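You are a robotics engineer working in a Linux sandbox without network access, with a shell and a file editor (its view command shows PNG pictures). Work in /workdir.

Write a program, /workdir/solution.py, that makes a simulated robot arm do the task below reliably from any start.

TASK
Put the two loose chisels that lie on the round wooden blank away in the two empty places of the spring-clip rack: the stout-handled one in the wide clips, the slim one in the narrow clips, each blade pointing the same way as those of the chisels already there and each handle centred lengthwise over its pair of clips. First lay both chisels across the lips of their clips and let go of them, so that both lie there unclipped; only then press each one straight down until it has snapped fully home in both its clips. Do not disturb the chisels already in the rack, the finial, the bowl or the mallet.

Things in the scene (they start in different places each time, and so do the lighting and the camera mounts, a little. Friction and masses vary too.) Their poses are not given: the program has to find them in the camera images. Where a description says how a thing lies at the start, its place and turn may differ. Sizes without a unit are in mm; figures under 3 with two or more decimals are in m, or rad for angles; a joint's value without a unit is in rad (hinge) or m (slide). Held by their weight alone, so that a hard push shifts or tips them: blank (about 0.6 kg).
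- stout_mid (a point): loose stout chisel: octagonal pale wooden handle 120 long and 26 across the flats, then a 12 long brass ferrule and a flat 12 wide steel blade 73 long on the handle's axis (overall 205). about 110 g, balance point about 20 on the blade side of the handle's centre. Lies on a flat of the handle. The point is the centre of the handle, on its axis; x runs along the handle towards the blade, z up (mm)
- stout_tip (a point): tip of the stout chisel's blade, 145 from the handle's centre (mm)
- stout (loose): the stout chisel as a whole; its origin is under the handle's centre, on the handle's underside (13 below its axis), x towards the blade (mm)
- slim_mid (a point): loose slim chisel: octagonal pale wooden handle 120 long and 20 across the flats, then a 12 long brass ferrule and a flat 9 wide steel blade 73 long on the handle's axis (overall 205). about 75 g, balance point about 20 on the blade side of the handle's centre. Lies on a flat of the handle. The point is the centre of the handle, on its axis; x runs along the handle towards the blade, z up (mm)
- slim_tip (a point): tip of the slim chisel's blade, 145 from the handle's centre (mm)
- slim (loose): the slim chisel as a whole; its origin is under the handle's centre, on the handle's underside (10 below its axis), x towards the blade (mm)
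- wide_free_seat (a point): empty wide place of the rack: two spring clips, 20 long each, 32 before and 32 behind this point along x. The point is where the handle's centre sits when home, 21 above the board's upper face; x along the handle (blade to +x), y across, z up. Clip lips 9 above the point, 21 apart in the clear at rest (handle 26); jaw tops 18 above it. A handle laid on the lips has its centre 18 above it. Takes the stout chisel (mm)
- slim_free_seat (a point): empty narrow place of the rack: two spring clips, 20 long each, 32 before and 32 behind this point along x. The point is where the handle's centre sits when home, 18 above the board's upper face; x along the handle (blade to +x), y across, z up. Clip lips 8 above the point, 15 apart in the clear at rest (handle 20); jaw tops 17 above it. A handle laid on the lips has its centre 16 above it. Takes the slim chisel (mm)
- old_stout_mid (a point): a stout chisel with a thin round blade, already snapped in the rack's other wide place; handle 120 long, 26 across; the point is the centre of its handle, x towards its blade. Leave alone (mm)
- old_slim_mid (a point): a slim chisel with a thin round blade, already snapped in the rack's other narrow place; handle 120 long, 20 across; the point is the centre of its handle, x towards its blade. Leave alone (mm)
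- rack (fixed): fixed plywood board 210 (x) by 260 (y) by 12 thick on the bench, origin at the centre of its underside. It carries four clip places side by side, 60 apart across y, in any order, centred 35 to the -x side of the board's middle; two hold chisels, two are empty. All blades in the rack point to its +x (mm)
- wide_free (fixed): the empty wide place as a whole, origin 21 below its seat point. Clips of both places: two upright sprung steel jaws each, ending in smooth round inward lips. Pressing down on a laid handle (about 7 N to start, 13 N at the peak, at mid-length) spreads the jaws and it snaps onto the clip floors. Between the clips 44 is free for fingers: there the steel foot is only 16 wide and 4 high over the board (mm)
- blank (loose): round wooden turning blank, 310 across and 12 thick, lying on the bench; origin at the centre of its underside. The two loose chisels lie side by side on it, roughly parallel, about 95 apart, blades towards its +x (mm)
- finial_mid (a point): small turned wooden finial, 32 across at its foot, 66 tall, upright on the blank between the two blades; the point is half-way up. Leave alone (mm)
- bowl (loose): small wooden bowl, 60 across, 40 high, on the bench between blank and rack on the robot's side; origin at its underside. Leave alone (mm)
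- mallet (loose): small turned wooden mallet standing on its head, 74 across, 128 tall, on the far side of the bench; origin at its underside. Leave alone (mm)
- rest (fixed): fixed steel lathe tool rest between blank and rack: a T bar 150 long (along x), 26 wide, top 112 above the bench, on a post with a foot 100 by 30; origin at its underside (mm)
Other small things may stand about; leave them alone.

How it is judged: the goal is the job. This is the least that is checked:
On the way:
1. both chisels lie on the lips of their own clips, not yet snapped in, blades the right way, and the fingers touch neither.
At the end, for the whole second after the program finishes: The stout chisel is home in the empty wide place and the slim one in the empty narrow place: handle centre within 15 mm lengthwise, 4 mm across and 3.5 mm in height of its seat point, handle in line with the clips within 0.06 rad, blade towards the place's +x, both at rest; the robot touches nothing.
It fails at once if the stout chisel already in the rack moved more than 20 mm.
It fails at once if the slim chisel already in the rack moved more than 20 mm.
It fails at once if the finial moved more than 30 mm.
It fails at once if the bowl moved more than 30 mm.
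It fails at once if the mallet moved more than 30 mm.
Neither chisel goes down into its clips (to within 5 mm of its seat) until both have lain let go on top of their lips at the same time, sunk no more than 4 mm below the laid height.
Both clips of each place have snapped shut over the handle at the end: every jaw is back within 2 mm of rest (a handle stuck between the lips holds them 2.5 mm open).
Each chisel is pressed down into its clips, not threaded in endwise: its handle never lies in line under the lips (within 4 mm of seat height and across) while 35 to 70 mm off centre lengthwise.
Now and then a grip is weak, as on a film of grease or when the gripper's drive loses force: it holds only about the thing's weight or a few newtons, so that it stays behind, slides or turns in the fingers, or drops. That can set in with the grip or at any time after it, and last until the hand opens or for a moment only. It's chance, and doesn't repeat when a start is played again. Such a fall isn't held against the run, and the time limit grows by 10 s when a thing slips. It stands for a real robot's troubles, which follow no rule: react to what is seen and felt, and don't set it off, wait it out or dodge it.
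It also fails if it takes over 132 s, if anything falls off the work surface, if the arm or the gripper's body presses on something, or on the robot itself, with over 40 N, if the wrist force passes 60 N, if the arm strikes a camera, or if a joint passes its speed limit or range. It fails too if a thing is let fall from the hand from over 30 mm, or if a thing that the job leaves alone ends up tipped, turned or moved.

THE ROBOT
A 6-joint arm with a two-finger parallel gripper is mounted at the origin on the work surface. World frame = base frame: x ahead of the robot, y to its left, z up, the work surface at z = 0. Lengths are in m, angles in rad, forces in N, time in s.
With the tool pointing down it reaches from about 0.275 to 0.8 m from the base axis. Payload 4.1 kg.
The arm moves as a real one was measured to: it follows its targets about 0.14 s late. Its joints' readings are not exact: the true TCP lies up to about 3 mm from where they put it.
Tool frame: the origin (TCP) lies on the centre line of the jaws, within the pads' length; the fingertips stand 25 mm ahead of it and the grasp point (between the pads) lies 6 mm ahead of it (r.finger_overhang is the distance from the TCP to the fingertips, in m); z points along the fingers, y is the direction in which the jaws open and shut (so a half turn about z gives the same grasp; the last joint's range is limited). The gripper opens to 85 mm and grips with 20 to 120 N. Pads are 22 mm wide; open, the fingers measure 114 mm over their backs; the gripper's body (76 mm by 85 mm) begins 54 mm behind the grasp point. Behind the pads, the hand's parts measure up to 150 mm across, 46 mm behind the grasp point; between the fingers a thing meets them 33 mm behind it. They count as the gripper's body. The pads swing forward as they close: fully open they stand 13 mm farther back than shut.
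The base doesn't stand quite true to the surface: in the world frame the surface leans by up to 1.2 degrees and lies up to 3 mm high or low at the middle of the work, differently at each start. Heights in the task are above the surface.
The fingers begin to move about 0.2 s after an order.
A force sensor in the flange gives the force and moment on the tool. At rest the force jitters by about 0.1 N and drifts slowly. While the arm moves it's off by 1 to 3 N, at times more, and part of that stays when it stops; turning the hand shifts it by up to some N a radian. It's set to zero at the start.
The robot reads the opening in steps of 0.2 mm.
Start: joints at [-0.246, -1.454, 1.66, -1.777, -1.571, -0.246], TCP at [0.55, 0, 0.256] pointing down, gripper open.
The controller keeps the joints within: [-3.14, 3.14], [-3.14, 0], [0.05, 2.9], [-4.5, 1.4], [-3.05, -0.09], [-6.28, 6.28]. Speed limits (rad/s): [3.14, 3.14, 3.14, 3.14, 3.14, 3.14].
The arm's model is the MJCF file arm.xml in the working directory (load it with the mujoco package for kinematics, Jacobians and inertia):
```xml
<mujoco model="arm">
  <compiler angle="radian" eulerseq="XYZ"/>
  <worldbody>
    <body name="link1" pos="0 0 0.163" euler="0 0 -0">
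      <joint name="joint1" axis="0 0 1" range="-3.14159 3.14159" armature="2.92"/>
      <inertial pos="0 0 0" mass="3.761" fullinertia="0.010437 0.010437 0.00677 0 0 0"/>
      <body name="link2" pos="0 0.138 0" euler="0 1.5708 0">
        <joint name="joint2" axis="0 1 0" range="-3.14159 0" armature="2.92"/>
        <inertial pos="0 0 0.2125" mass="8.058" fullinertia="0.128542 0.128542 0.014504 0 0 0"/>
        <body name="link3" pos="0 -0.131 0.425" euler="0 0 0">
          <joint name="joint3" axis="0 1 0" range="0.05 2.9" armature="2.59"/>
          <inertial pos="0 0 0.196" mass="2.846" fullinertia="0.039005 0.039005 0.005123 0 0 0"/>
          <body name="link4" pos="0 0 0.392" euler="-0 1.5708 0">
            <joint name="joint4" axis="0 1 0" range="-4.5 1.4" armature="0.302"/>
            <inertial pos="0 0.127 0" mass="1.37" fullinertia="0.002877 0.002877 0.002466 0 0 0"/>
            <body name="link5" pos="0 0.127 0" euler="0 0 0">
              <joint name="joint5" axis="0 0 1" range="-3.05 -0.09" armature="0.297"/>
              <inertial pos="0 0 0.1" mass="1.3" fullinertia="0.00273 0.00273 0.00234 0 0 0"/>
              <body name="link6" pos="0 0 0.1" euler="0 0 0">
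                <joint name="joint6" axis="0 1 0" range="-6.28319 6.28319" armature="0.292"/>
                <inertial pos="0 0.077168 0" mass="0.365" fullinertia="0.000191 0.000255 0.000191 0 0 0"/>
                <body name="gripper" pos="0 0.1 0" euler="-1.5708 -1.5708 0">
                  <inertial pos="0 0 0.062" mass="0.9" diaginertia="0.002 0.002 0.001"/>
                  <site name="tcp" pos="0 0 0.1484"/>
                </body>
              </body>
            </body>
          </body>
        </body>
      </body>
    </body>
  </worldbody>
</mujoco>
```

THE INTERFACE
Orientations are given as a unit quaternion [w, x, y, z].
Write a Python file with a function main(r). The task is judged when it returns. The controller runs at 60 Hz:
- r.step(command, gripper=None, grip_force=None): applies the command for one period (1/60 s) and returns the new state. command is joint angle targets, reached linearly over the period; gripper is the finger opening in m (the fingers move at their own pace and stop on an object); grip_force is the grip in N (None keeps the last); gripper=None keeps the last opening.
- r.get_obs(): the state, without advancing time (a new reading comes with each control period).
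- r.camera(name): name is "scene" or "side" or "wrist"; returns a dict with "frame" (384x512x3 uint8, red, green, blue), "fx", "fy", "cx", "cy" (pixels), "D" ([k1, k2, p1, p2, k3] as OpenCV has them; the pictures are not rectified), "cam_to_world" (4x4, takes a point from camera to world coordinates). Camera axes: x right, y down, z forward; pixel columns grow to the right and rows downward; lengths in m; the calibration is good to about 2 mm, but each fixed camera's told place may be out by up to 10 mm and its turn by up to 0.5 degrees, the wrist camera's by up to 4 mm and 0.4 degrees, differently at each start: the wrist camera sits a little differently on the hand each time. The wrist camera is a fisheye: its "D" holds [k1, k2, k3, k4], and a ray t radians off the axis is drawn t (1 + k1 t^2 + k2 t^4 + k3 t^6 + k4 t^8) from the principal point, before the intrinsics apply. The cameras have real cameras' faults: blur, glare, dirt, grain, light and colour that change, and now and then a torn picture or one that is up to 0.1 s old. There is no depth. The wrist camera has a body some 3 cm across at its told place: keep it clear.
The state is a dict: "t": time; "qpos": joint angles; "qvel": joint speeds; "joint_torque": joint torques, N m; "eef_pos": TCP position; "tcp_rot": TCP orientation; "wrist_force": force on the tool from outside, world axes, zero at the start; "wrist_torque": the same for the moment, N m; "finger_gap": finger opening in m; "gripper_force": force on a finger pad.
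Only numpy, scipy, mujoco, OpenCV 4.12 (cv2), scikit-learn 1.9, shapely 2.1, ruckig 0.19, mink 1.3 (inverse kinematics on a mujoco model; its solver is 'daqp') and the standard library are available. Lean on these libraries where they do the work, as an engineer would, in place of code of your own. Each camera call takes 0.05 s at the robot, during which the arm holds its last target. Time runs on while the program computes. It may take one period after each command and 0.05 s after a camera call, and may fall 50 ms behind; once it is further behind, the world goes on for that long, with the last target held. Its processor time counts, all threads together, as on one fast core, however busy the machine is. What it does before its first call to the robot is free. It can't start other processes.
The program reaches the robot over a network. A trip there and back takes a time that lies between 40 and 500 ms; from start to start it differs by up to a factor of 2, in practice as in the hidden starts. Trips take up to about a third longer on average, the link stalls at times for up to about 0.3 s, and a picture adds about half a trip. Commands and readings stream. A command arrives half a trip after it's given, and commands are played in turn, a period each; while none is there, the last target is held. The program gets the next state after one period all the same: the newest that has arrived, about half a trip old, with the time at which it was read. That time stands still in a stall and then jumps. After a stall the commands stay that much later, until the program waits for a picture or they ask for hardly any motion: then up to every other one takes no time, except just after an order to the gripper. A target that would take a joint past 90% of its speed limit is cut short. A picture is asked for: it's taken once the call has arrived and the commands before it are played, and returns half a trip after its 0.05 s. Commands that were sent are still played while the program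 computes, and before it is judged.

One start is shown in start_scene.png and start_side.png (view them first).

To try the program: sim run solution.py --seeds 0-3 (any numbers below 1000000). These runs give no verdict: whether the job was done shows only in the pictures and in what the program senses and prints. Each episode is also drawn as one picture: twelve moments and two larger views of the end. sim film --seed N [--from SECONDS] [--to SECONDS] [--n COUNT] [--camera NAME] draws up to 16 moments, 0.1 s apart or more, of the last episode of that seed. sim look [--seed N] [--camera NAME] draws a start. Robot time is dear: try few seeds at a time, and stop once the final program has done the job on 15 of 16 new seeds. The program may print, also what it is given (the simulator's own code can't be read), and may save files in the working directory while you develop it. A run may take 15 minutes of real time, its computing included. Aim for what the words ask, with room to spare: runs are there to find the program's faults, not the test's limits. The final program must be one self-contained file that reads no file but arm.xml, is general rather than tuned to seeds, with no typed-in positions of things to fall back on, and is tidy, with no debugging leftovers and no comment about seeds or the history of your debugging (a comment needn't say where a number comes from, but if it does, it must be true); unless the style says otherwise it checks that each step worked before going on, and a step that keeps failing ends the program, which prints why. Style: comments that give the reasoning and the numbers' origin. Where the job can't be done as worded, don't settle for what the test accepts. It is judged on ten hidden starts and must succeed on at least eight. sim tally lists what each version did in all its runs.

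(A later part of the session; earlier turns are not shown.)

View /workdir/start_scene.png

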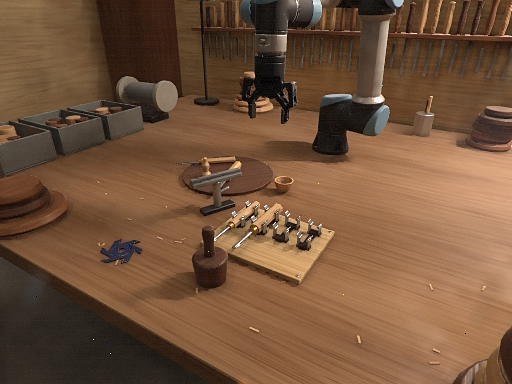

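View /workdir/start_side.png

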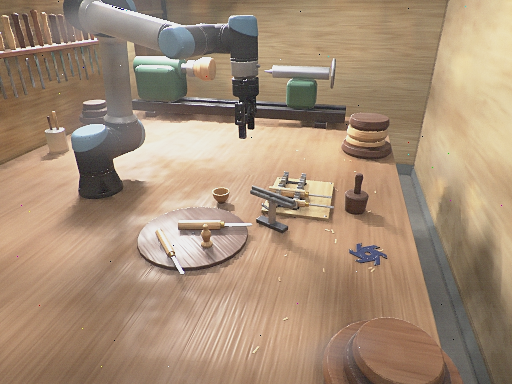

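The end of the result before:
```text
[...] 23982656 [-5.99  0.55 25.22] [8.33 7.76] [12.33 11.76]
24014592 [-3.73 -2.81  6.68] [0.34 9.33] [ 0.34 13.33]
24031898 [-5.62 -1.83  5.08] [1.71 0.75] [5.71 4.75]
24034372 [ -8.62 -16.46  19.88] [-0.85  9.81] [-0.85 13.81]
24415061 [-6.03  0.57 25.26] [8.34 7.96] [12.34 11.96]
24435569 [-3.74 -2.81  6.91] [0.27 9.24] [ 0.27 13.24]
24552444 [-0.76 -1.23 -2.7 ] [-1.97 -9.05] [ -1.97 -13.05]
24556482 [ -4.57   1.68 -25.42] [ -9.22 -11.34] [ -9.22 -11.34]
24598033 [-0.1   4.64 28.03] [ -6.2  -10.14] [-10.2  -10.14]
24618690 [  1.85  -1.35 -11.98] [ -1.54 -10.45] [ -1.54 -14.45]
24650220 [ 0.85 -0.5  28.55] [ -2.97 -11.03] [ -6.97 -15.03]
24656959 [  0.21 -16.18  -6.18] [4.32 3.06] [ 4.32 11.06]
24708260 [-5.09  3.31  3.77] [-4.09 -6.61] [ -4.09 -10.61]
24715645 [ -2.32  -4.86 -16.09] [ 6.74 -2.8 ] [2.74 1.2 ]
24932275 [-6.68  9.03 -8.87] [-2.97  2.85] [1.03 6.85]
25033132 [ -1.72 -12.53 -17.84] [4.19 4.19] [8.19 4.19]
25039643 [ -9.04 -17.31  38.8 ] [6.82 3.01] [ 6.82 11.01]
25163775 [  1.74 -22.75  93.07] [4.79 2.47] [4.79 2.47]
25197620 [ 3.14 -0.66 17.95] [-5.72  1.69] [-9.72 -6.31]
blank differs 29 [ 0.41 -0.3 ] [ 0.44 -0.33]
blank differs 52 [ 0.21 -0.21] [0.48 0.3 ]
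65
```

```bash
cd /workdir; sed -n '/^# -* grasp planning/,$p' solution.py | head -330
```

```bash
cd /workdir; sed -n '/^# -* grasp planning/,$p' solution.py | tail -n +331; awk 'length>100{print FILENAME": "FNR": "length}' solution.py; wc -l solution.py
```

```text
# ---------------------------------------------------------------------------- grasp planning

GRASP_X = 0.008     # towards the balance point, as far as lets the pads pass between the clips
PADS_GRIP = 0.007   # the handle's axis lies about this far behind the fingertips
TIP_CLEARANCE = 0.0045      # fingertips over whatever the handle lies on; sight is good to 2 mm


def clearance(hand, gap, obstacles):
    """Least distance between the hand, lowered from straight above, and obstacles given as
    spheres (x, y, z, radius).  The hand is a stack of boxes that widens upwards."""
    half = gap / 2
    # x of the centre, half sizes in x and y, and the height above the fingertips where it starts
    boxes = np.array([(0, PAD_HALF, half + 0.009, 0),
                      (0, PAD_HALF, half + 0.0145, 0.012),
                      (0, 0.014, half + 0.024, 0.032),
                      (0, 0.014, half + 0.033, 0.043),
                      (0, 0.020, half + 0.012, 0.043),
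                      (0, 0.014, 0.068, 0.075),
                      (0, 0.038, 0.043, 0.073),
                      (CAMERA_AHEAD, 0.020, 0.032, 0.120)])
    centres = obstacles[:, :3] - np.arange(0, 0.1, 0.012)[:, None, None] * (0, 0, 1)
    x, y, z = np.moveaxis(apply(inv(hand), centres)[:, :, None], -1, 0)
    outside = np.array([abs(x - boxes[:, 0]) - boxes[:, 1], abs(y) - boxes[:, 2],
                        boxes[:, 3] - tip_reach(gap) - z])
    return (np.linalg.norm(outside.clip(0), axis=0) - obstacles[:, 3:]).min()


MID_HANDLE = (GRASP_X, 0.004, 0, -0.004, -GRASP_X)      # grips from which it can be laid
ELSEWHERE = (0.02, 0.03, 0.045, -0.015, -0.025, -0.035, -0.048, 0.095, 0.11)


def plan_grasp(kind, chisel, obstacles, grips):
    """Hand pose and opening for taking a chisel at one of `grips` along it, with the blade on
    the camera's side.  Upright and near the balance point is best; where something stands
    close, the hand opens less or leans away.  Also returns the clearance left."""
    near = np.linalg.norm(obstacles[:, :2] - apply(chisel, (0.03, 0, 0))[:2], axis=1) < 0.2
    obstacles = np.r_[obstacles[near], [(0, 0, -1, 0)]]
    tilt, enough = unpose(chisel)[4], 0.008
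    best = (-np.inf,)
    for pitch, roll, x, tight in product((0, 0.2, -0.2, 0.4, -0.4), (0, 0.15, -0.15), grips, (0, 1)):
        cost = 0.008 * abs(pitch) + 0.025 * abs(roll) + 0.05 * abs(GRASP_X - x) + 0.001 * tight
        if enough - cost <= best[0] or abs(pitch + tilt) > max(0.55, abs(tilt) - 0.39):
            continue
        # The stout handle passes with 8 mm to spare on each side, or with 4.
        gap = (0.042, 0.034)[tight] if x < HANDLE_HALF else (0.028, 0.021)[tight]
        # A leaning hand stands higher, as one corner of a fingertip comes down first.
        corner = PAD_HALF * abs(np.sin(pitch)) + gap / 2 * abs(np.sin(roll))
        below = max(0.003, (kind.width / 2 - TIP_CLEARANCE - corner) / np.cos(pitch))
        hand = chisel @ pose([x, 0, 0, roll, pitch, 0]) @ shift(z=tip_reach(kind.width) - below)
        room = clearance(hand, gap, obstacles)
        if min(room, enough) - cost > best[0]:
            best = (min(room, enough) - cost, hand, gap, room)
    return best[1:]


def room_beside(kind, chisel, obstacles):
    """Least distance, seen from above, between a chisel and the obstacles."""
    xs = np.linspace(-HANDLE_HALF, BLADE_TIP, 21)
    axis = apply(chisel, xs[:, None] * (1, 0, 0))
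    apart = np.linalg.norm(axis[:, None, :2] - obstacles[:, :2], axis=-1) - obstacles[:, 3]
    return (apart - np.where(xs < FERRULE_END, kind.width, kind.blade)[:, None] / 2).min(initial=1)


def way_out(kind, chisel, hand, gap, obstacles):
    """How far a chisel must be drawn along its length before it can be lifted, as when it lies
    under the rest's bar or under the flared tops of two places' jaws."""
    overhead = obstacles[obstacles[:, 2] > chisel[2, 3] + 0.008]
    for slide in (0, 0.04, -0.04, 0.08, -0.08, 0.12, -0.12):
        path = [shift(*(u * slide * chisel[:2, 0])) for u in np.linspace(0, 1, 7)]
        if (room_beside(kind, path[-1] @ chisel, overhead) > 0.003
                and all(clearance(step @ hand, gap, obstacles) > -0.002 for step in path)):
            return slide
    return 0


def grip_along(kind, held):
    """Where the middle of the pads' grip lies in a held chisel's frame."""
    return apply(inv(held), (0, 0, PADS_GRIP - tip_reach(kind.width)))


# ---------------------------------------------------------------------------- the job

CAMERA_AHEAD, CAMERA_ASIDE = 0.072, -0.012     # the wrist camera, in the hand's frame
TRAVEL = 0.172      # TCP over the bench, so that a held chisel clears the mallet (128 tall)
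OVER_RACK = 0.135   # TCP over the bench, so that open fingers clear the tool rest
GRIP_FORCE = 70
SQUEEZE = 0.002     # at that force the opening reads this much less than the handle's width
ATTEMPTS = 5


@dataclass(eq=False)
class Chisel:
    """A loose chisel as last seen.  Its kind is a guess until the fingers have measured it."""
    kind: Kind
    pose: np.ndarray
    score: float            # near 3 for a clear sighting
    on_blank: bool = False  # still where it started, so its height is well known


def overlap(a, b):
    """Whether two sightings claim the same piece of the bench."""
    a, b = (LineString(apply(c.pose, [(-HANDLE_HALF, 0, 0), (BLADE_TIP, 0, 0)])[:, :2]) for c in (a, b))
    return a.distance(b) < 0.008


def settle_on(views, kind, T, contrast):
    """Fit a chisel of unknown height and slant where a scan has found it, and score it."""
    p, share = fit_chisel(views, kind, T, (0.01, 0.01, 0.01, 0.001, 0.05, 0.05), STRAY)
    T = T @ pose(p)
    return Chisel(kind, T, share / 2 + contrast + 2 * likeness(views, kind, T))


def fit_anywhere(views, kind, T, bench):
    """The chisel that the first view shows at T, with its height and slant from all views."""
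    # Its ferrule and its tip may each lie anywhere along the first view's lines of sight.
    ends = apply(T, [(FERRULE_END, 0, 0), (BLADE_TIP, 0, 0)])
    tries = []
    for height, rise in product(np.arange(0.008, 0.1, 0.006), span(0.03, 0.01)):
        ferrule, tip = along_sight(views[0], ends, bench + np.array([[height], [height + rise]]))
        dx, dy, dz = tip - ferrule
        guess = pose([*ferrule, 0, -np.arctan2(dz, np.hypot(dx, dy)), np.arctan2(dy, dx)])
        tries.append(scan_chisel(views, kind, guess @ shift(-FERRULE_END), STRAY,
                                 {0: span(0.002, 0.002)}))
    fits = []
    for T, _ in sorted(tries, key=lambda t: -t[1])[:4]:
        T, contrast = scan_chisel(views, kind, T, STRAY, {1: span(0.004, 0.001), 5: span(0.04, 0.01)},
                                  {0: span(0.012, 0.002), 2: span(0.006, 0.002)})
        fits.append(settle_on(views, kind, T, contrast))
    return max(fits, key=lambda chisel: chisel.score)


def fit_in_hand(view, kind, held):
    """A held chisel's pose in the hand, and whether that differs from `held`.  Between the
    pads it can only slide lengthwise, which moves its ferrule in the picture, and turn about
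    the grip, which moves its tip."""
    grip = grip_along(kind, held)[0]

    def best(slides, turns):
        tries = []
        for turn in turns:
            T = view.hand @ held @ pose([grip, 0, 0, 0, turn, 0]) @ shift(-grip)
            tries.append(scan_chisel([view], kind, T, UPRIGHT, {0: slides, 5: span(0.012, 0.012)}))
        T, contrast = max(tries, key=lambda t: t[1])
        seen = unpose(inv(view.hand) @ T)
        seen[[1, 3, 5]] = 0
        return pose(seen), contrast

    kept, contrast = best(span(0.003, 0.0005), span(0.05, 0.025))
    turned, better = best(span(0.03, 0.002), np.arange(-0.4, 1.0, 0.04))
    if better > contrast + 0.03 and brassiness([view], kind, view.hand @ turned) > 0.4:
        return turned, True
    return held @ shift((inv(held) @ kept)[0, 3]), False


class Mishap(Exception):
    """A chisel is not where it was meant to be; `near` is where to look for it."""

    def __init__(self, what, near):
        super().__init__(what)
        self.near = near


class Job:
    def __init__(self, robot):
        self.arm = Arm(robot)
        self.mount = np.zeros(6)    # error of the camera's told pose, in the camera's frame
        self.rack = self.blank = self.rest = self.finial = None
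        self.place = {}             # kind: y of its empty place
        self.gripped = 0.0          # the opening at which the fingers last stopped
        self.loose = []
        self.racked = set()         # kinds that lie on or in their clips

    def say(self, text):
        print(f"{self.arm.state['t']:5.1f} s  {text}")

    def bench(self, xy):
        """Height of the bench, which leans as the rack does."""
        T = pose(self.rack)
        return T[2, 3] - (np.asarray(xy[:2]) - T[:2, 3]) @ T[:2, 2] / T[2, 2]

    def seat(self, kind, height):
        """Pose of a chisel centred over its place, at a height in the rack's frame."""
        return pose(self.rack) @ shift(PLACE_X, self.place[kind], height)

    def rise(self, height):
        """Straight up, until the TCP is `height` over the bench."""
        z = self.bench(self.arm.target) + height
        if z > self.arm.target[2] + 0.001:
            self.arm.move_to_height(z)

    def look(self):
        view = self.arm.look()
        view.camera = view.told @ pose(self.mount)
        return view

    def look_from(self, point, yaw, height):
        """A picture with open fingers, the camera above `point`, the TCP `height` over the bench."""
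        hand = pose([*point[:2], 0, 0, 0, yaw]) @ shift(-CAMERA_AHEAD, -CAMERA_ASIDE)
        reach = np.linalg.norm(hand[:2, 3])
        hand[:2, 3] *= np.clip(reach, 0.32, 0.77) / reach
        hand[2, 3] = self.bench(hand[:2, 3]) + height
        self.rise(height)
        self.arm.order_fingers(FULL_OPEN)
        self.arm.move(hand)
        return self.look()

    # -- finding things

    def survey_rack(self):
        """Find the rack, calibrate the camera on it and tell its two empty places apart."""
        # Drawn back from its start, the hand hides none of the bench.
        self.arm.move(shift(-0.12, 0, 0.02) @ self.arm.hand)
        views = [self.look()]
        for _ in range(3):
            self.rack = rough = search_rack(views)
            views.append(self.look_from(apply(pose(rough), (-0.02, 0, 0)), rough[5], TRAVEL))
            rough, _ = scan(views, np.eye(4), board_outline(np.zeros(3)), rough,
                            {0: span(0.03, 0.003), 5: span(0.08, 0.02)},
                            {1: span(0.04, 0.003), 5: span(0.04, 0.02)},
                            {0: span(0.012, 0.003), 1: span(0.012, 0.003), 5: span(0.02, 0.01)})
            self.rack, self.mount, share = fit_rack(views, rough, np.zeros(6))
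            if share > 0.6:
                break
        else:
            raise Failure("cannot find the rack")
        free = sorted(empty_places(views[-1:], self.rack))
        for spread in (0.6, 0.2):
            for y, turn in zip(free, (-spread, spread)):
                point = apply(pose(self.rack), (PLACE_X, y, 0))
                views.append(self.look_from(point, self.rack[5] + turn, 0.09))
            self.rack, self.mount, share = fit_rack(views, self.rack, self.mount, free)
            evidence = [wide_evidence(views[1:], self.rack, y) for y in free]
            if share > 0.6 and abs(evidence[0] - evidence[1]) > 0.25:
                break
        else:
            raise Failure("cannot tell the wide place from the narrow one")
        self.place = {STOUT: free[np.argmax(evidence)], SLIM: free[np.argmin(evidence)]}
        self.say(f"rack at {self.rack[:2].round(3)}, outline {share:.0%} matched; wide place "
                 f"{self.place[STOUT]:+.2f}, narrow {self.place[SLIM]:+.2f} "
                 f"(margin {abs(evidence[0] - evidence[1]):.2f})")
        return views

    def survey_blank(self, earlier):
        """Find the blank, the two chisels on it, the finial and the tool rest."""
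        views, centre = [], search_blank(earlier[:2], self.rack)
        # In haze even true sightings score low, so less is asked once several views agree.
        for turn, enough in ((0, 2.2), (0.8, 2.1), (-0.8, 2.0), (1.6, 1.9)):
            aim = centre
            views.append(self.look_from(aim, turn, TRAVEL))
            centre = search_blank(earlier[:2] + views, self.rack)
            if np.linalg.norm(centre - aim) > 0.04:     # the hand may hide part of it
                continue
            self.blank, share = fit_blank(views, self.rack, centre)
            roughs = search_chisels(views[-1], centre, 0.26, self.blank[2, 3] + 0.024, 6)
            found = [self.fit_on_blank(views, pose(rough)) for rough in roughs
                     if np.linalg.norm(rough[:2] - centre) < BLANK_RADIUS]
            self.loose = []
            for chisel in sorted(found, key=lambda c: -c.score):
                if chisel.score > enough and not any(overlap(chisel, c) for c in self.loose):
                    self.loose.append(chisel)
            del self.loose[2:]
            if share > 0.35 and len(self.loose) == 2:
                break
        else:
            raise Failure("cannot find two chisels on the blank")
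        self.rest = search_rest(earlier[:2] + views, self.bench(BENCH_CENTRE))
        views.append(self.look_over(self.loose[0].pose))
        self.loose[0] = self.fit_on_blank(views, self.loose[0].pose)
        self.finial = search_finial(views, self.blank, [chisel.pose for chisel in self.loose])
        self.say(f"blank at {centre.round(3)}, rim {share:.0%} matched; chisels' scores "
                 f"{self.loose[0].score:.1f} and {self.loose[1].score:.1f}")

    def fit_on_blank(self, views, rough, kinds=(STOUT, SLIM)):
        """The chisel that lies flat on the blank near a rough pose."""
        fits = []
        for kind in kinds:
            guess = unpose(inv(self.blank) @ rough)
            guess[2:5] = BLANK_TOP + kind.width / 2, 0, 0
            T, contrast = scan_chisel(views, kind, self.blank @ pose(guess), ON_BLANK, *FLAT_SCAN)
            p, share = fit_chisel(views, kind, T, (0.02, 0.02, 0.0007, 0.001, 0.003, 0.1), ON_BLANK)
            T = T @ pose(p)
            fits.append(Chisel(kind, T, share + contrast + brassiness(views, kind, T), True))
        return max(fits, key=lambda chisel: chisel.score)

    def look_over(self, T):
        """A picture along a chisel's length, with the hand turned as it will be to take it."""
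        return self.look_from(apply(T, (0.04, 0, 0)), unpose(T)[5], TRAVEL - 0.012)

    def others(self):
        """Poses of the chisels whose places are known: in the rack, or waiting on the blank."""
        old = [pose(self.rack) @ shift(PLACE_X, y, STOUT.seat)
               for y in PLACE_YS if y not in self.place.values()]
        return (old + [self.seat(kind, kind.laid) for kind in self.racked]
                + [chisel.pose for chisel in self.loose])

    def is_another(self, view, T):
        """Whether what a view shows at T, at whatever height, is one of those chisels."""
        for other in self.others():
            ends = along_sight(view, apply(T, [(0, 0, 0), (0.1, 0, 0)]), other[2, 3])
            ends = apply(inv(other), ends)
            if abs(ends[:, 1]).max() < 0.014 and abs(ends[:, 0].mean() - 0.05) < 0.15:
                return True
        return False

    def best_lead(self, view, kind, spot, likely):
        """The likeliest sighting of a stray chisel in one picture, or None."""
        roughs = []
        for level in (0.018, 0.058):    # on bench or blank; on top of the clips
            for rough in search_chisels(view, spot, 0.28, self.bench(spot) + level, 6):
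                for extra in (-0.007, 0.007):
                    roughs.append(pose([*along_sight(view, rough[:3], rough[2] + extra), *rough[3:]]))
        # What falls on the rack mostly rolls into a place, or into a lane between two.
        roughs += [pose(self.rack) @ shift(PLACE_X, y, z)
                   for y in span(0.12, 0.03) for z in (kind.seat - 0.005, kind.laid + 0.005)]
        scans = [scan_chisel([view], kind, T, STRAY, *FLAT_SCAN)
                 for T in roughs + likely if not self.is_another(view, T)]
        leads = [settle_on([view], kind, T, contrast)
                 for T, contrast in sorted(scans, key=lambda s: -s[1])[:12]]
        return max((lead for lead in leads if not self.is_another(view, lead.pose)),
                   key=lambda lead: lead.score, default=None)

    def find_again(self, kind, near, before=None):
        """Search for a chisel that has gone astray and may lie on anything, at any slant.
        `before` is its last sighting, in case it has stayed there."""
        self.rise(TRAVEL)
        yaw, likely = self.arm.target[5], [before.pose] if before else []
        if before and np.linalg.norm(near[:2] - before.pose[:2, 3]) < 0.05:
            near, yaw = apply(before.pose, (0.04, 0, 0)), unpose(before.pose)[5]
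        spots = [(near, yaw), (self.rack[:3], self.rack[5]), (self.rest[:3, 3], 0),
                 (self.blank[:3, 3], 0), (near, yaw + np.pi / 2), (near, yaw - np.pi / 2)]
```

```text
        for spot, yaw in spots:
            first = self.look_from(spot, yaw, TRAVEL - 0.012)
            if before and before.on_blank:
                chisel = self.fit_on_blank([first], before.pose, [kind])
                if chisel.score > 2.05:
                    return chisel
            lead = self.best_lead(first, kind, spot, likely)
            if lead is None or lead.score < 1.7:
                continue
            # A second view, from well to one side of the first, gives its height and slant.
            aside = 0.06 if apply(inv(lead.pose), first.camera[:3, 3])[1] < 0 else -0.06
            views = [first, self.look_over(lead.pose @ shift(0, aside))]
            chisel = fit_anywhere(views, kind, lead.pose, self.bench(lead.pose[:2, 3]))
            self.say(f"{kind.name} chisel sighted at {chisel.pose[:3, 3].round(3)}, "
                     f"score {chisel.score:.1f}")
            if chisel.score > 2.1 and not self.is_another(views[1], chisel.pose):
                return self.grounded(chisel)
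        raise Failure(f"cannot find the {kind.name} chisel again")

    def grounded(self, chisel):
        """Correct a sighting for what is known: nothing lies in the bench, board or blank, and
        a chisel that is nearly flat on one of them is flat."""
        x, y, z, _, pitch, yaw = unpose(inv(pose(self.rack)) @ chisel.pose)
        floor = chisel.kind.width / 2
        if abs(x) < BOARD_HALF[0] and abs(y) < BOARD_HALF[1]:
            floor += BOARD_TOP
        elif np.linalg.norm(chisel.pose[:2, 3] - self.blank[:2, 3]) < BLANK_RADIUS:
            floor += BLANK_TOP
        if z < floor + 0.003 and abs(pitch) < 0.08:
            pitch = 0
        chisel.pose = pose(self.rack) @ pose([x, y, max(z, floor), 0, pitch, yaw])
        return chisel

    def obstacles(self):
        """Spheres that cover what stands near the chisels."""
        def row(T, start, end, radius):
            count = int(np.linalg.norm(np.subtract(end, start)) / radius) + 2
            return np.c_[apply(T, np.linspace(start, end, count)), np.full(count, radius)]

        rack, finial = pose(self.rack), shift(*self.finial)
        rows = [row(finial, (0, 0, 0.008), (0, 0, 0.028), FINIAL_RADIUS),
                row(finial, (0, 0, 0.040), (0, 0, 0.055), 0.012),
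                row(self.rest, (-0.066, 0, 0.099), (0.066, 0, 0.099), 0.015),
                row(self.rest, (0, 0, 0.02), (0, 0, 0.09), 0.013),
                row(self.rest, (-0.04, 0, 0), (0.04, 0, 0), 0.016)]
        for y, end, side in product(PLACE_YS, (-1, 1), (-1, 1)):
            rows.append(row(rack @ shift(PLACE_X, y + side * 0.016, 0.045),
                            (end * (CLIP_NEAR + 0.005), 0, 0), (end * (CLIP_FAR - 0.005), 0, 0),
                            0.005))
        for T in self.others():
            rows += [row(T, (-0.05, 0, 0), (0.06, 0, 0), 0.013),
                     row(T, (0.07, 0, 0), (0.14, 0, 0), 0.006)]
        return np.concatenate(rows)

    # -- laying

    def reach(self, chisel, hand, gap):
        """Bring the open fingers down round a chisel."""
        arm = self.arm
        arm.order_fingers(gap)
        arm.move(shift(z=arm.target[2] - hand[2, 3]) @ hand)
        arm.open_to(gap)
        # Off the blank neither its height nor its neighbours are known well: feel all the way.
        arm.move_to_height(hand[2, 3] + 0.03)
        if chisel.on_blank:
            arm.move_to_height(hand[2, 3] + 0.004, 0.06)
        touched = arm.feel_down(hand[2, 3], 0.008, arm.settle(), 3)
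        if touched is not None:
            if touched > hand[2, 3] + 0.007:
                raise Mishap("the fingers met something on the way down", chisel.pose[:3, 3])
            # They stand on what it lies on, and will swing forward as they shut.
            arm.move_to_height(touched + 0.003)

    def emptied(self):
        """Whether the fingers have shut further than they did on what they gripped."""
        return self.arm.gap < self.gripped - 0.004

    def check_grip(self):
        if self.emptied():
            raise Mishap("it slipped out of the fingers", self.arm.state["eef_pos"])

    def carry(self, hand, height, speed=0.45):
        """Move the loaded hand to `hand`, but at this height; stop at once if it loses its load."""
        self.arm.move(shift(z=height - hand[2, 3]) @ hand, speed, self.emptied)
        self.check_grip()

    def carry_over(self, hand):
        """Carry up, and across above everything to over `hand`.  Returns the height."""
        height = max(self.bench(self.arm.target), self.bench(hand[:2, 3])) + TRAVEL
        self.carry(self.arm.hand, height)
        self.carry(hand, height)
        return height

    def draw_out(self, chisel, slide):
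        """Slide the gripped chisel lengthwise, just off whatever it lies on."""
        arm = self.arm
        zero = arm.settle()
        goal = shift(*(slide * chisel.pose[:2, 0]), 0.004) @ arm.hand
        if not arm.move(goal, 0.04, lambda: np.linalg.norm(arm.force - zero) > 15):
            arm.order_fingers(arm.gap + 0.012)
            arm.move(shift(*(arm.state["eef_pos"] - arm.target[:3])) @ arm.hand)
            arm.open_to(arm.gap + 0.012)
            raise Mishap("it is stuck", arm.target[:3])

    def fetch(self, chisel, obstacles):
        """Move a chisel that cannot be taken by the middle of its handle to the most open part
        of the blank, holding it wherever there is room."""
        arm, kind = self.arm, chisel.kind
        hand, gap, room = plan_grasp(kind, chisel.pose, obstacles, MID_HANDLE + ELSEWHERE)
        if room < -0.003:
            raise Failure(f"no room for the fingers round the {kind.name} chisel")
        slide = 0 if self.in_a_place(chisel) else way_out(kind, chisel.pose, hand, gap, obstacles)
        spots = [self.blank @ pose([x, y, BLANK_TOP + kind.width / 2, 0, 0, yaw]) @ shift(-0.04)
                 for x, y, yaw in product(span(0.06, 0.03), span(0.06, 0.03), span(2.6, 0.52))]
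        spot = max(spots, key=lambda T: min(0.08, room_beside(kind, T, obstacles))
                   - 0.002 * abs(unpose(T)[5]))
        self.reach(chisel, hand, gap)
        self.gripped = arm.grip(GRIP_FORCE)
        if slide:
            self.draw_out(chisel, slide)
        self.carry(arm.hand, arm.target[2] + 0.022, 0.05)
        arm.settle()
        hand = spot @ inv(chisel.pose) @ hand
        self.carry_over(hand)
        self.carry(hand, hand[2, 3] + STOUT.width + 0.002, 0.2)
        touched = arm.feel_down(hand[2, 3] - 0.002, 0.008, arm.settle(), 3, 35)
        if touched is not None:
            arm.move_to_height(touched + 0.001)
        arm.open_to(gap)
        chisel.pose, chisel.on_blank = spot, True
        raise Mishap("it was hemmed in, so it has been moved to the blank", spot[:3, 3])

    def in_a_place(self, chisel):
        """Whether a stray chisel lies in line in one of the places.  From there it is lifted
        straight out: drawn lengthwise it would be threaded through the clips."""
        _, y, _, _, _, yaw = unpose(inv(pose(self.rack)) @ chisel.pose)
        return abs(np.sin(yaw)) < 0.1 and any(abs(y - p) < 0.008 for p in self.place.values())

    def take(self, chisel):
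        """Grip the middle of a chisel's handle.  Returns its pose in the hand."""
        arm, here, obstacles = self.arm, chisel.pose[:3, 3], self.obstacles()
        hand, gap, room = plan_grasp(chisel.kind, chisel.pose, obstacles, MID_HANDLE)
        if room < 0 or not (chisel.on_blank or self.in_a_place(chisel)
                            or way_out(chisel.kind, chisel.pose, hand, gap, obstacles) == 0):
            self.fetch(chisel, obstacles)
        self.reach(chisel, hand, gap)
        self.gripped = arm.grip(GRIP_FORCE)
        width = self.gripped + SQUEEZE
        kind = min((STOUT, SLIM), key=lambda k: abs(k.width - width))
        if abs(width - kind.width) > 0.004 or kind in self.racked:
            arm.open_to(gap)
            raise Mishap(f"the fingers shut on {1000 * width:.0f} mm", here)
        # The pads centre and straighten it; its underside is where it was expected.
        held = unpose(inv(hand) @ chisel.pose @ shift(z=(kind.width - chisel.kind.width) / 2))
        held[[1, 3, 5]] = 0
        chisel.kind = kind
        self.say(f"holding the {kind.name} chisel ({1000 * room:.0f} mm of room)")
        return pose(held)

    def in_hand(self, kind, held):
        """Look how the chisel sits in the hand.  Returns that pose, and whether it has moved."""
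        view = self.look()
        self.check_grip()
        seen, moved = fit_in_hand(view, kind, held)
        if moved:
            change = unpose(inv(held) @ seen)
            self.say(f"it has slid {1000 * change[0]:.0f} mm and turned {change[4]:.2f} rad")
        return seen, moved

    def carry_and_lay(self, chisel, held):
        """From the grip to lying let go on the lips."""
        arm, kind = self.arm, chisel.kind
        start = arm.hand

        # Try the grip just off the surface, where a fall does no harm.
        self.carry(start, start[2, 3] + 0.022, 0.1)
        held, moved = self.in_hand(kind, held)
        if moved or arm.state["gripper_force"] < 0.6 * GRIP_FORCE:
            arm.move_to_height(start[2, 3] + 0.002, 0.04)
            arm.open_to(kind.width + 0.012)
            raise Mishap("the grip is weak, so it has been put back", start[:3, 3])
        hand = self.hand_for_laying(kind, held)
        height = self.carry_over(hand)
        held, moved = self.in_hand(kind, held)
        hand = self.hand_for_laying(kind, held)
        if moved:
            self.carry(hand, height)
        self.carry(hand, hand[2, 3] + 0.03, 0.3)
        self.carry(hand, hand[2, 3] + (0.016 if moved else 0.009), 0.06)
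        # 2 N is well short of the 7 N that start to spread the jaws.  It may meet the lips
        # early if it has sagged in the fingers.
        zero = arm.settle()
        touched = (arm.feel_down(hand[2, 3] + 0.003, 0.004, zero, 2, linger=False)
                   or arm.feel_down(hand[2, 3] - 0.002, 0.002, zero, 2))
        if touched is not None:
            arm.move_to_height(touched + 0.0003)
        arm.open_to(kind.width + 0.012)

    def hand_for_laying(self, kind, held):
        """The hand pose that lays a held chisel centred on its lips, as nearly as can be with
        the pads between the clips and the hand not far from upright."""
        seat = self.seat(kind, kind.laid)
        x, _, z = grip_along(kind, held)
        lean = np.clip(unpose(inv(held))[4], -0.6, 0.6)
        return (seat @ pose([np.clip(x, -0.009, 0.009), 0, z, 0, lean, 0])
                @ shift(z=tip_reach(kind.width) - PADS_GRIP))

    def sits(self, view, kind, height):
        """Whether the picture shows the chisel centred over its clips at this height, and not
        at the other of the two heights that it can have there."""
        scans = {h: scan_chisel([view], kind, self.seat(kind, h), UPRIGHT, {0: span(0.012, 0.001)})
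                 for h in (kind.laid, kind.seat)}
        if max(scans, key=lambda h: scans[h][1]) != height:
            return False
        T = scans[height][0]
        p, share = fit_chisel([view], kind, T, (0.005, 0.002, 0.002, 0.001, 0.02, 0.02), UPRIGHT)
        T = T @ pose(p)
        return share > 0.55 and brassiness([view], kind, T) > 0.3 and self.in_place(kind, T, height)

    def in_place(self, kind, T, height):
        x, y, z, _, pitch, yaw = error = unpose(inv(self.seat(kind, height)) @ T)
        if np.hypot(x, y) < 0.05:
            self.say(f"{kind.name} chisel seen {np.round(1000 * error[:3], 1)} mm, pitch "
                     f"{pitch:+.3f} and yaw {yaw:+.3f} from its place")
        # Across and in height the clips leave no choice between nearly right and far out, so
        # those limits need only exceed the picture's error.  Pressing shifts it a little.
        return (abs(x) < (0.007 if height == kind.laid else 0.012) and abs(y) < 0.0045
                and abs(z) < 0.006 and max(abs(pitch), abs(yaw)) < 0.06)

    def look_at_rack(self, y):
        return self.look_from(apply(pose(self.rack), (PLACE_X + 0.03, y, 0)), self.rack[5], OVER_RACK)

    def seen_at(self, kind, height):
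        """Look at a place from one side, where a chisel's height shows as a sideways shift."""
        y = self.place[kind]
        return self.sits(self.look_at_rack(y - np.sign(y) * 0.05), kind, height)

    def not_seen_at(self, level):
        """The chisels that the camera does not find at their `level`, "laid" or "seat"."""
        view = self.look_at_rack(np.mean(list(self.place.values())))
        return [kind for kind in (STOUT, SLIM) if not self.sits(view, kind, getattr(kind, level))
                and not self.seen_at(kind, getattr(kind, level))]

    def lay(self, chisel):
        """Get one chisel onto the lips of its clips, wherever it has to be fetched from."""
        for _ in range(ATTEMPTS):
            try:
                self.carry_and_lay(chisel, self.take(chisel))
                if self.seen_at(chisel.kind, chisel.kind.laid):
                    break
                raise Mishap("it does not lie on its lips", self.seat(chisel.kind, 0)[:3, 3])
            except Mishap as mishap:
                self.say(f"{chisel.kind.name} chisel: {mishap}")
                chisel = self.find_again(chisel.kind, mishap.near, chisel)
                if self.in_place(chisel.kind, chisel.pose, chisel.kind.laid):
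                    break
        else:
            raise Failure(f"could not lay the {chisel.kind.name} chisel in {ATTEMPTS} attempts")
        self.racked.add(chisel.kind)
        self.say(f"the {chisel.kind.name} chisel lies on its lips")

    def lay_again(self, kind):
        self.racked.discard(kind)
        chisel = self.find_again(kind, self.seat(kind, 0)[:3, 3])
        if not self.in_place(kind, chisel.pose, kind.laid):
            self.lay(chisel)
        self.racked.add(kind)

    # -- pressing

    def press(self, kind):
        """Push a laid handle down at mid-length with the shut fingertips.  Returns whether it
        came to a firm stop at the height of the clip floors."""
        arm = self.arm
        top = kind.width / 2 + tip_reach(0)
        laid, home = self.seat(kind, kind.laid + top), self.seat(kind, kind.seat + top)
        arm.order_fingers(0.0, GRIP_FORCE)
        arm.move(shift(z=0.03) @ laid)
        arm.open_to(0.0)
        arm.move(shift(z=0.004) @ laid, 0.06)
        zero = arm.settle()
        # The snap peaks at about 15 N well above the floors; after it, 18 N means the floors.
        stop = arm.feel_down(home[2, 3] + 0.005, 0.006, zero, 28, 40, linger=False)
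        if stop is None:
            stop = arm.feel_down(home[2, 3] - 0.005, 0.002, zero, 18)
        arm.move(shift(z=0.03) @ laid)
        above = -0.005 if stop is None else stop - home[2, 3]
        self.say(f"{kind.name} chisel pressed; firm stop {1000 * above:+.1f} mm from home")
        return abs(above) < 0.003

    def run(self):
        self.survey_blank(self.survey_rack())
        self.lay(self.loose.pop(0))
        # The other one is looked at afresh, in case something has knocked it.
        other, kind = self.loose.pop(), SLIM if STOUT in self.racked else STOUT
        self.lay(self.find_again(kind, other.pose[:3, 3], other))
        # Nothing is pressed until both have been seen lying let go on their lips.
        for _ in range(ATTEMPTS):
            astray = self.not_seen_at("laid")
            if not astray:
                break
            self.lay_again(astray[0])
        else:
            raise Failure("the chisels do not stay on their lips")
        for kind in (STOUT, SLIM):
            for _ in range(3):
                if self.press(kind):
                    break
                self.lay_again(kind)
            else:
                raise Failure(f"the {kind.name} chisel does not go home")
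        unseen = self.not_seen_at("seat")
        if unseen:
            raise Failure(f"the {unseen[0].name} chisel felt home, but no picture shows it there")
        self.say("both chisels are home")


def main(r):
    try:
        Job(r).run()
    except Failure as failure:
        print(f"Stopped: {failure}")
solution.py: 299: 101
solution.py: 326: 101
solution.py: 476: 103
solution.py: 479: 101
solution.py: 563: 101
solution.py: 679: 101
solution.py: 899: 101
solution.py: 961: 104
solution.py: 985: 102
solution.py: 1056: 101
solution.py: 1170: 102
solution.py: 1420: 102
1511 solution.py
```

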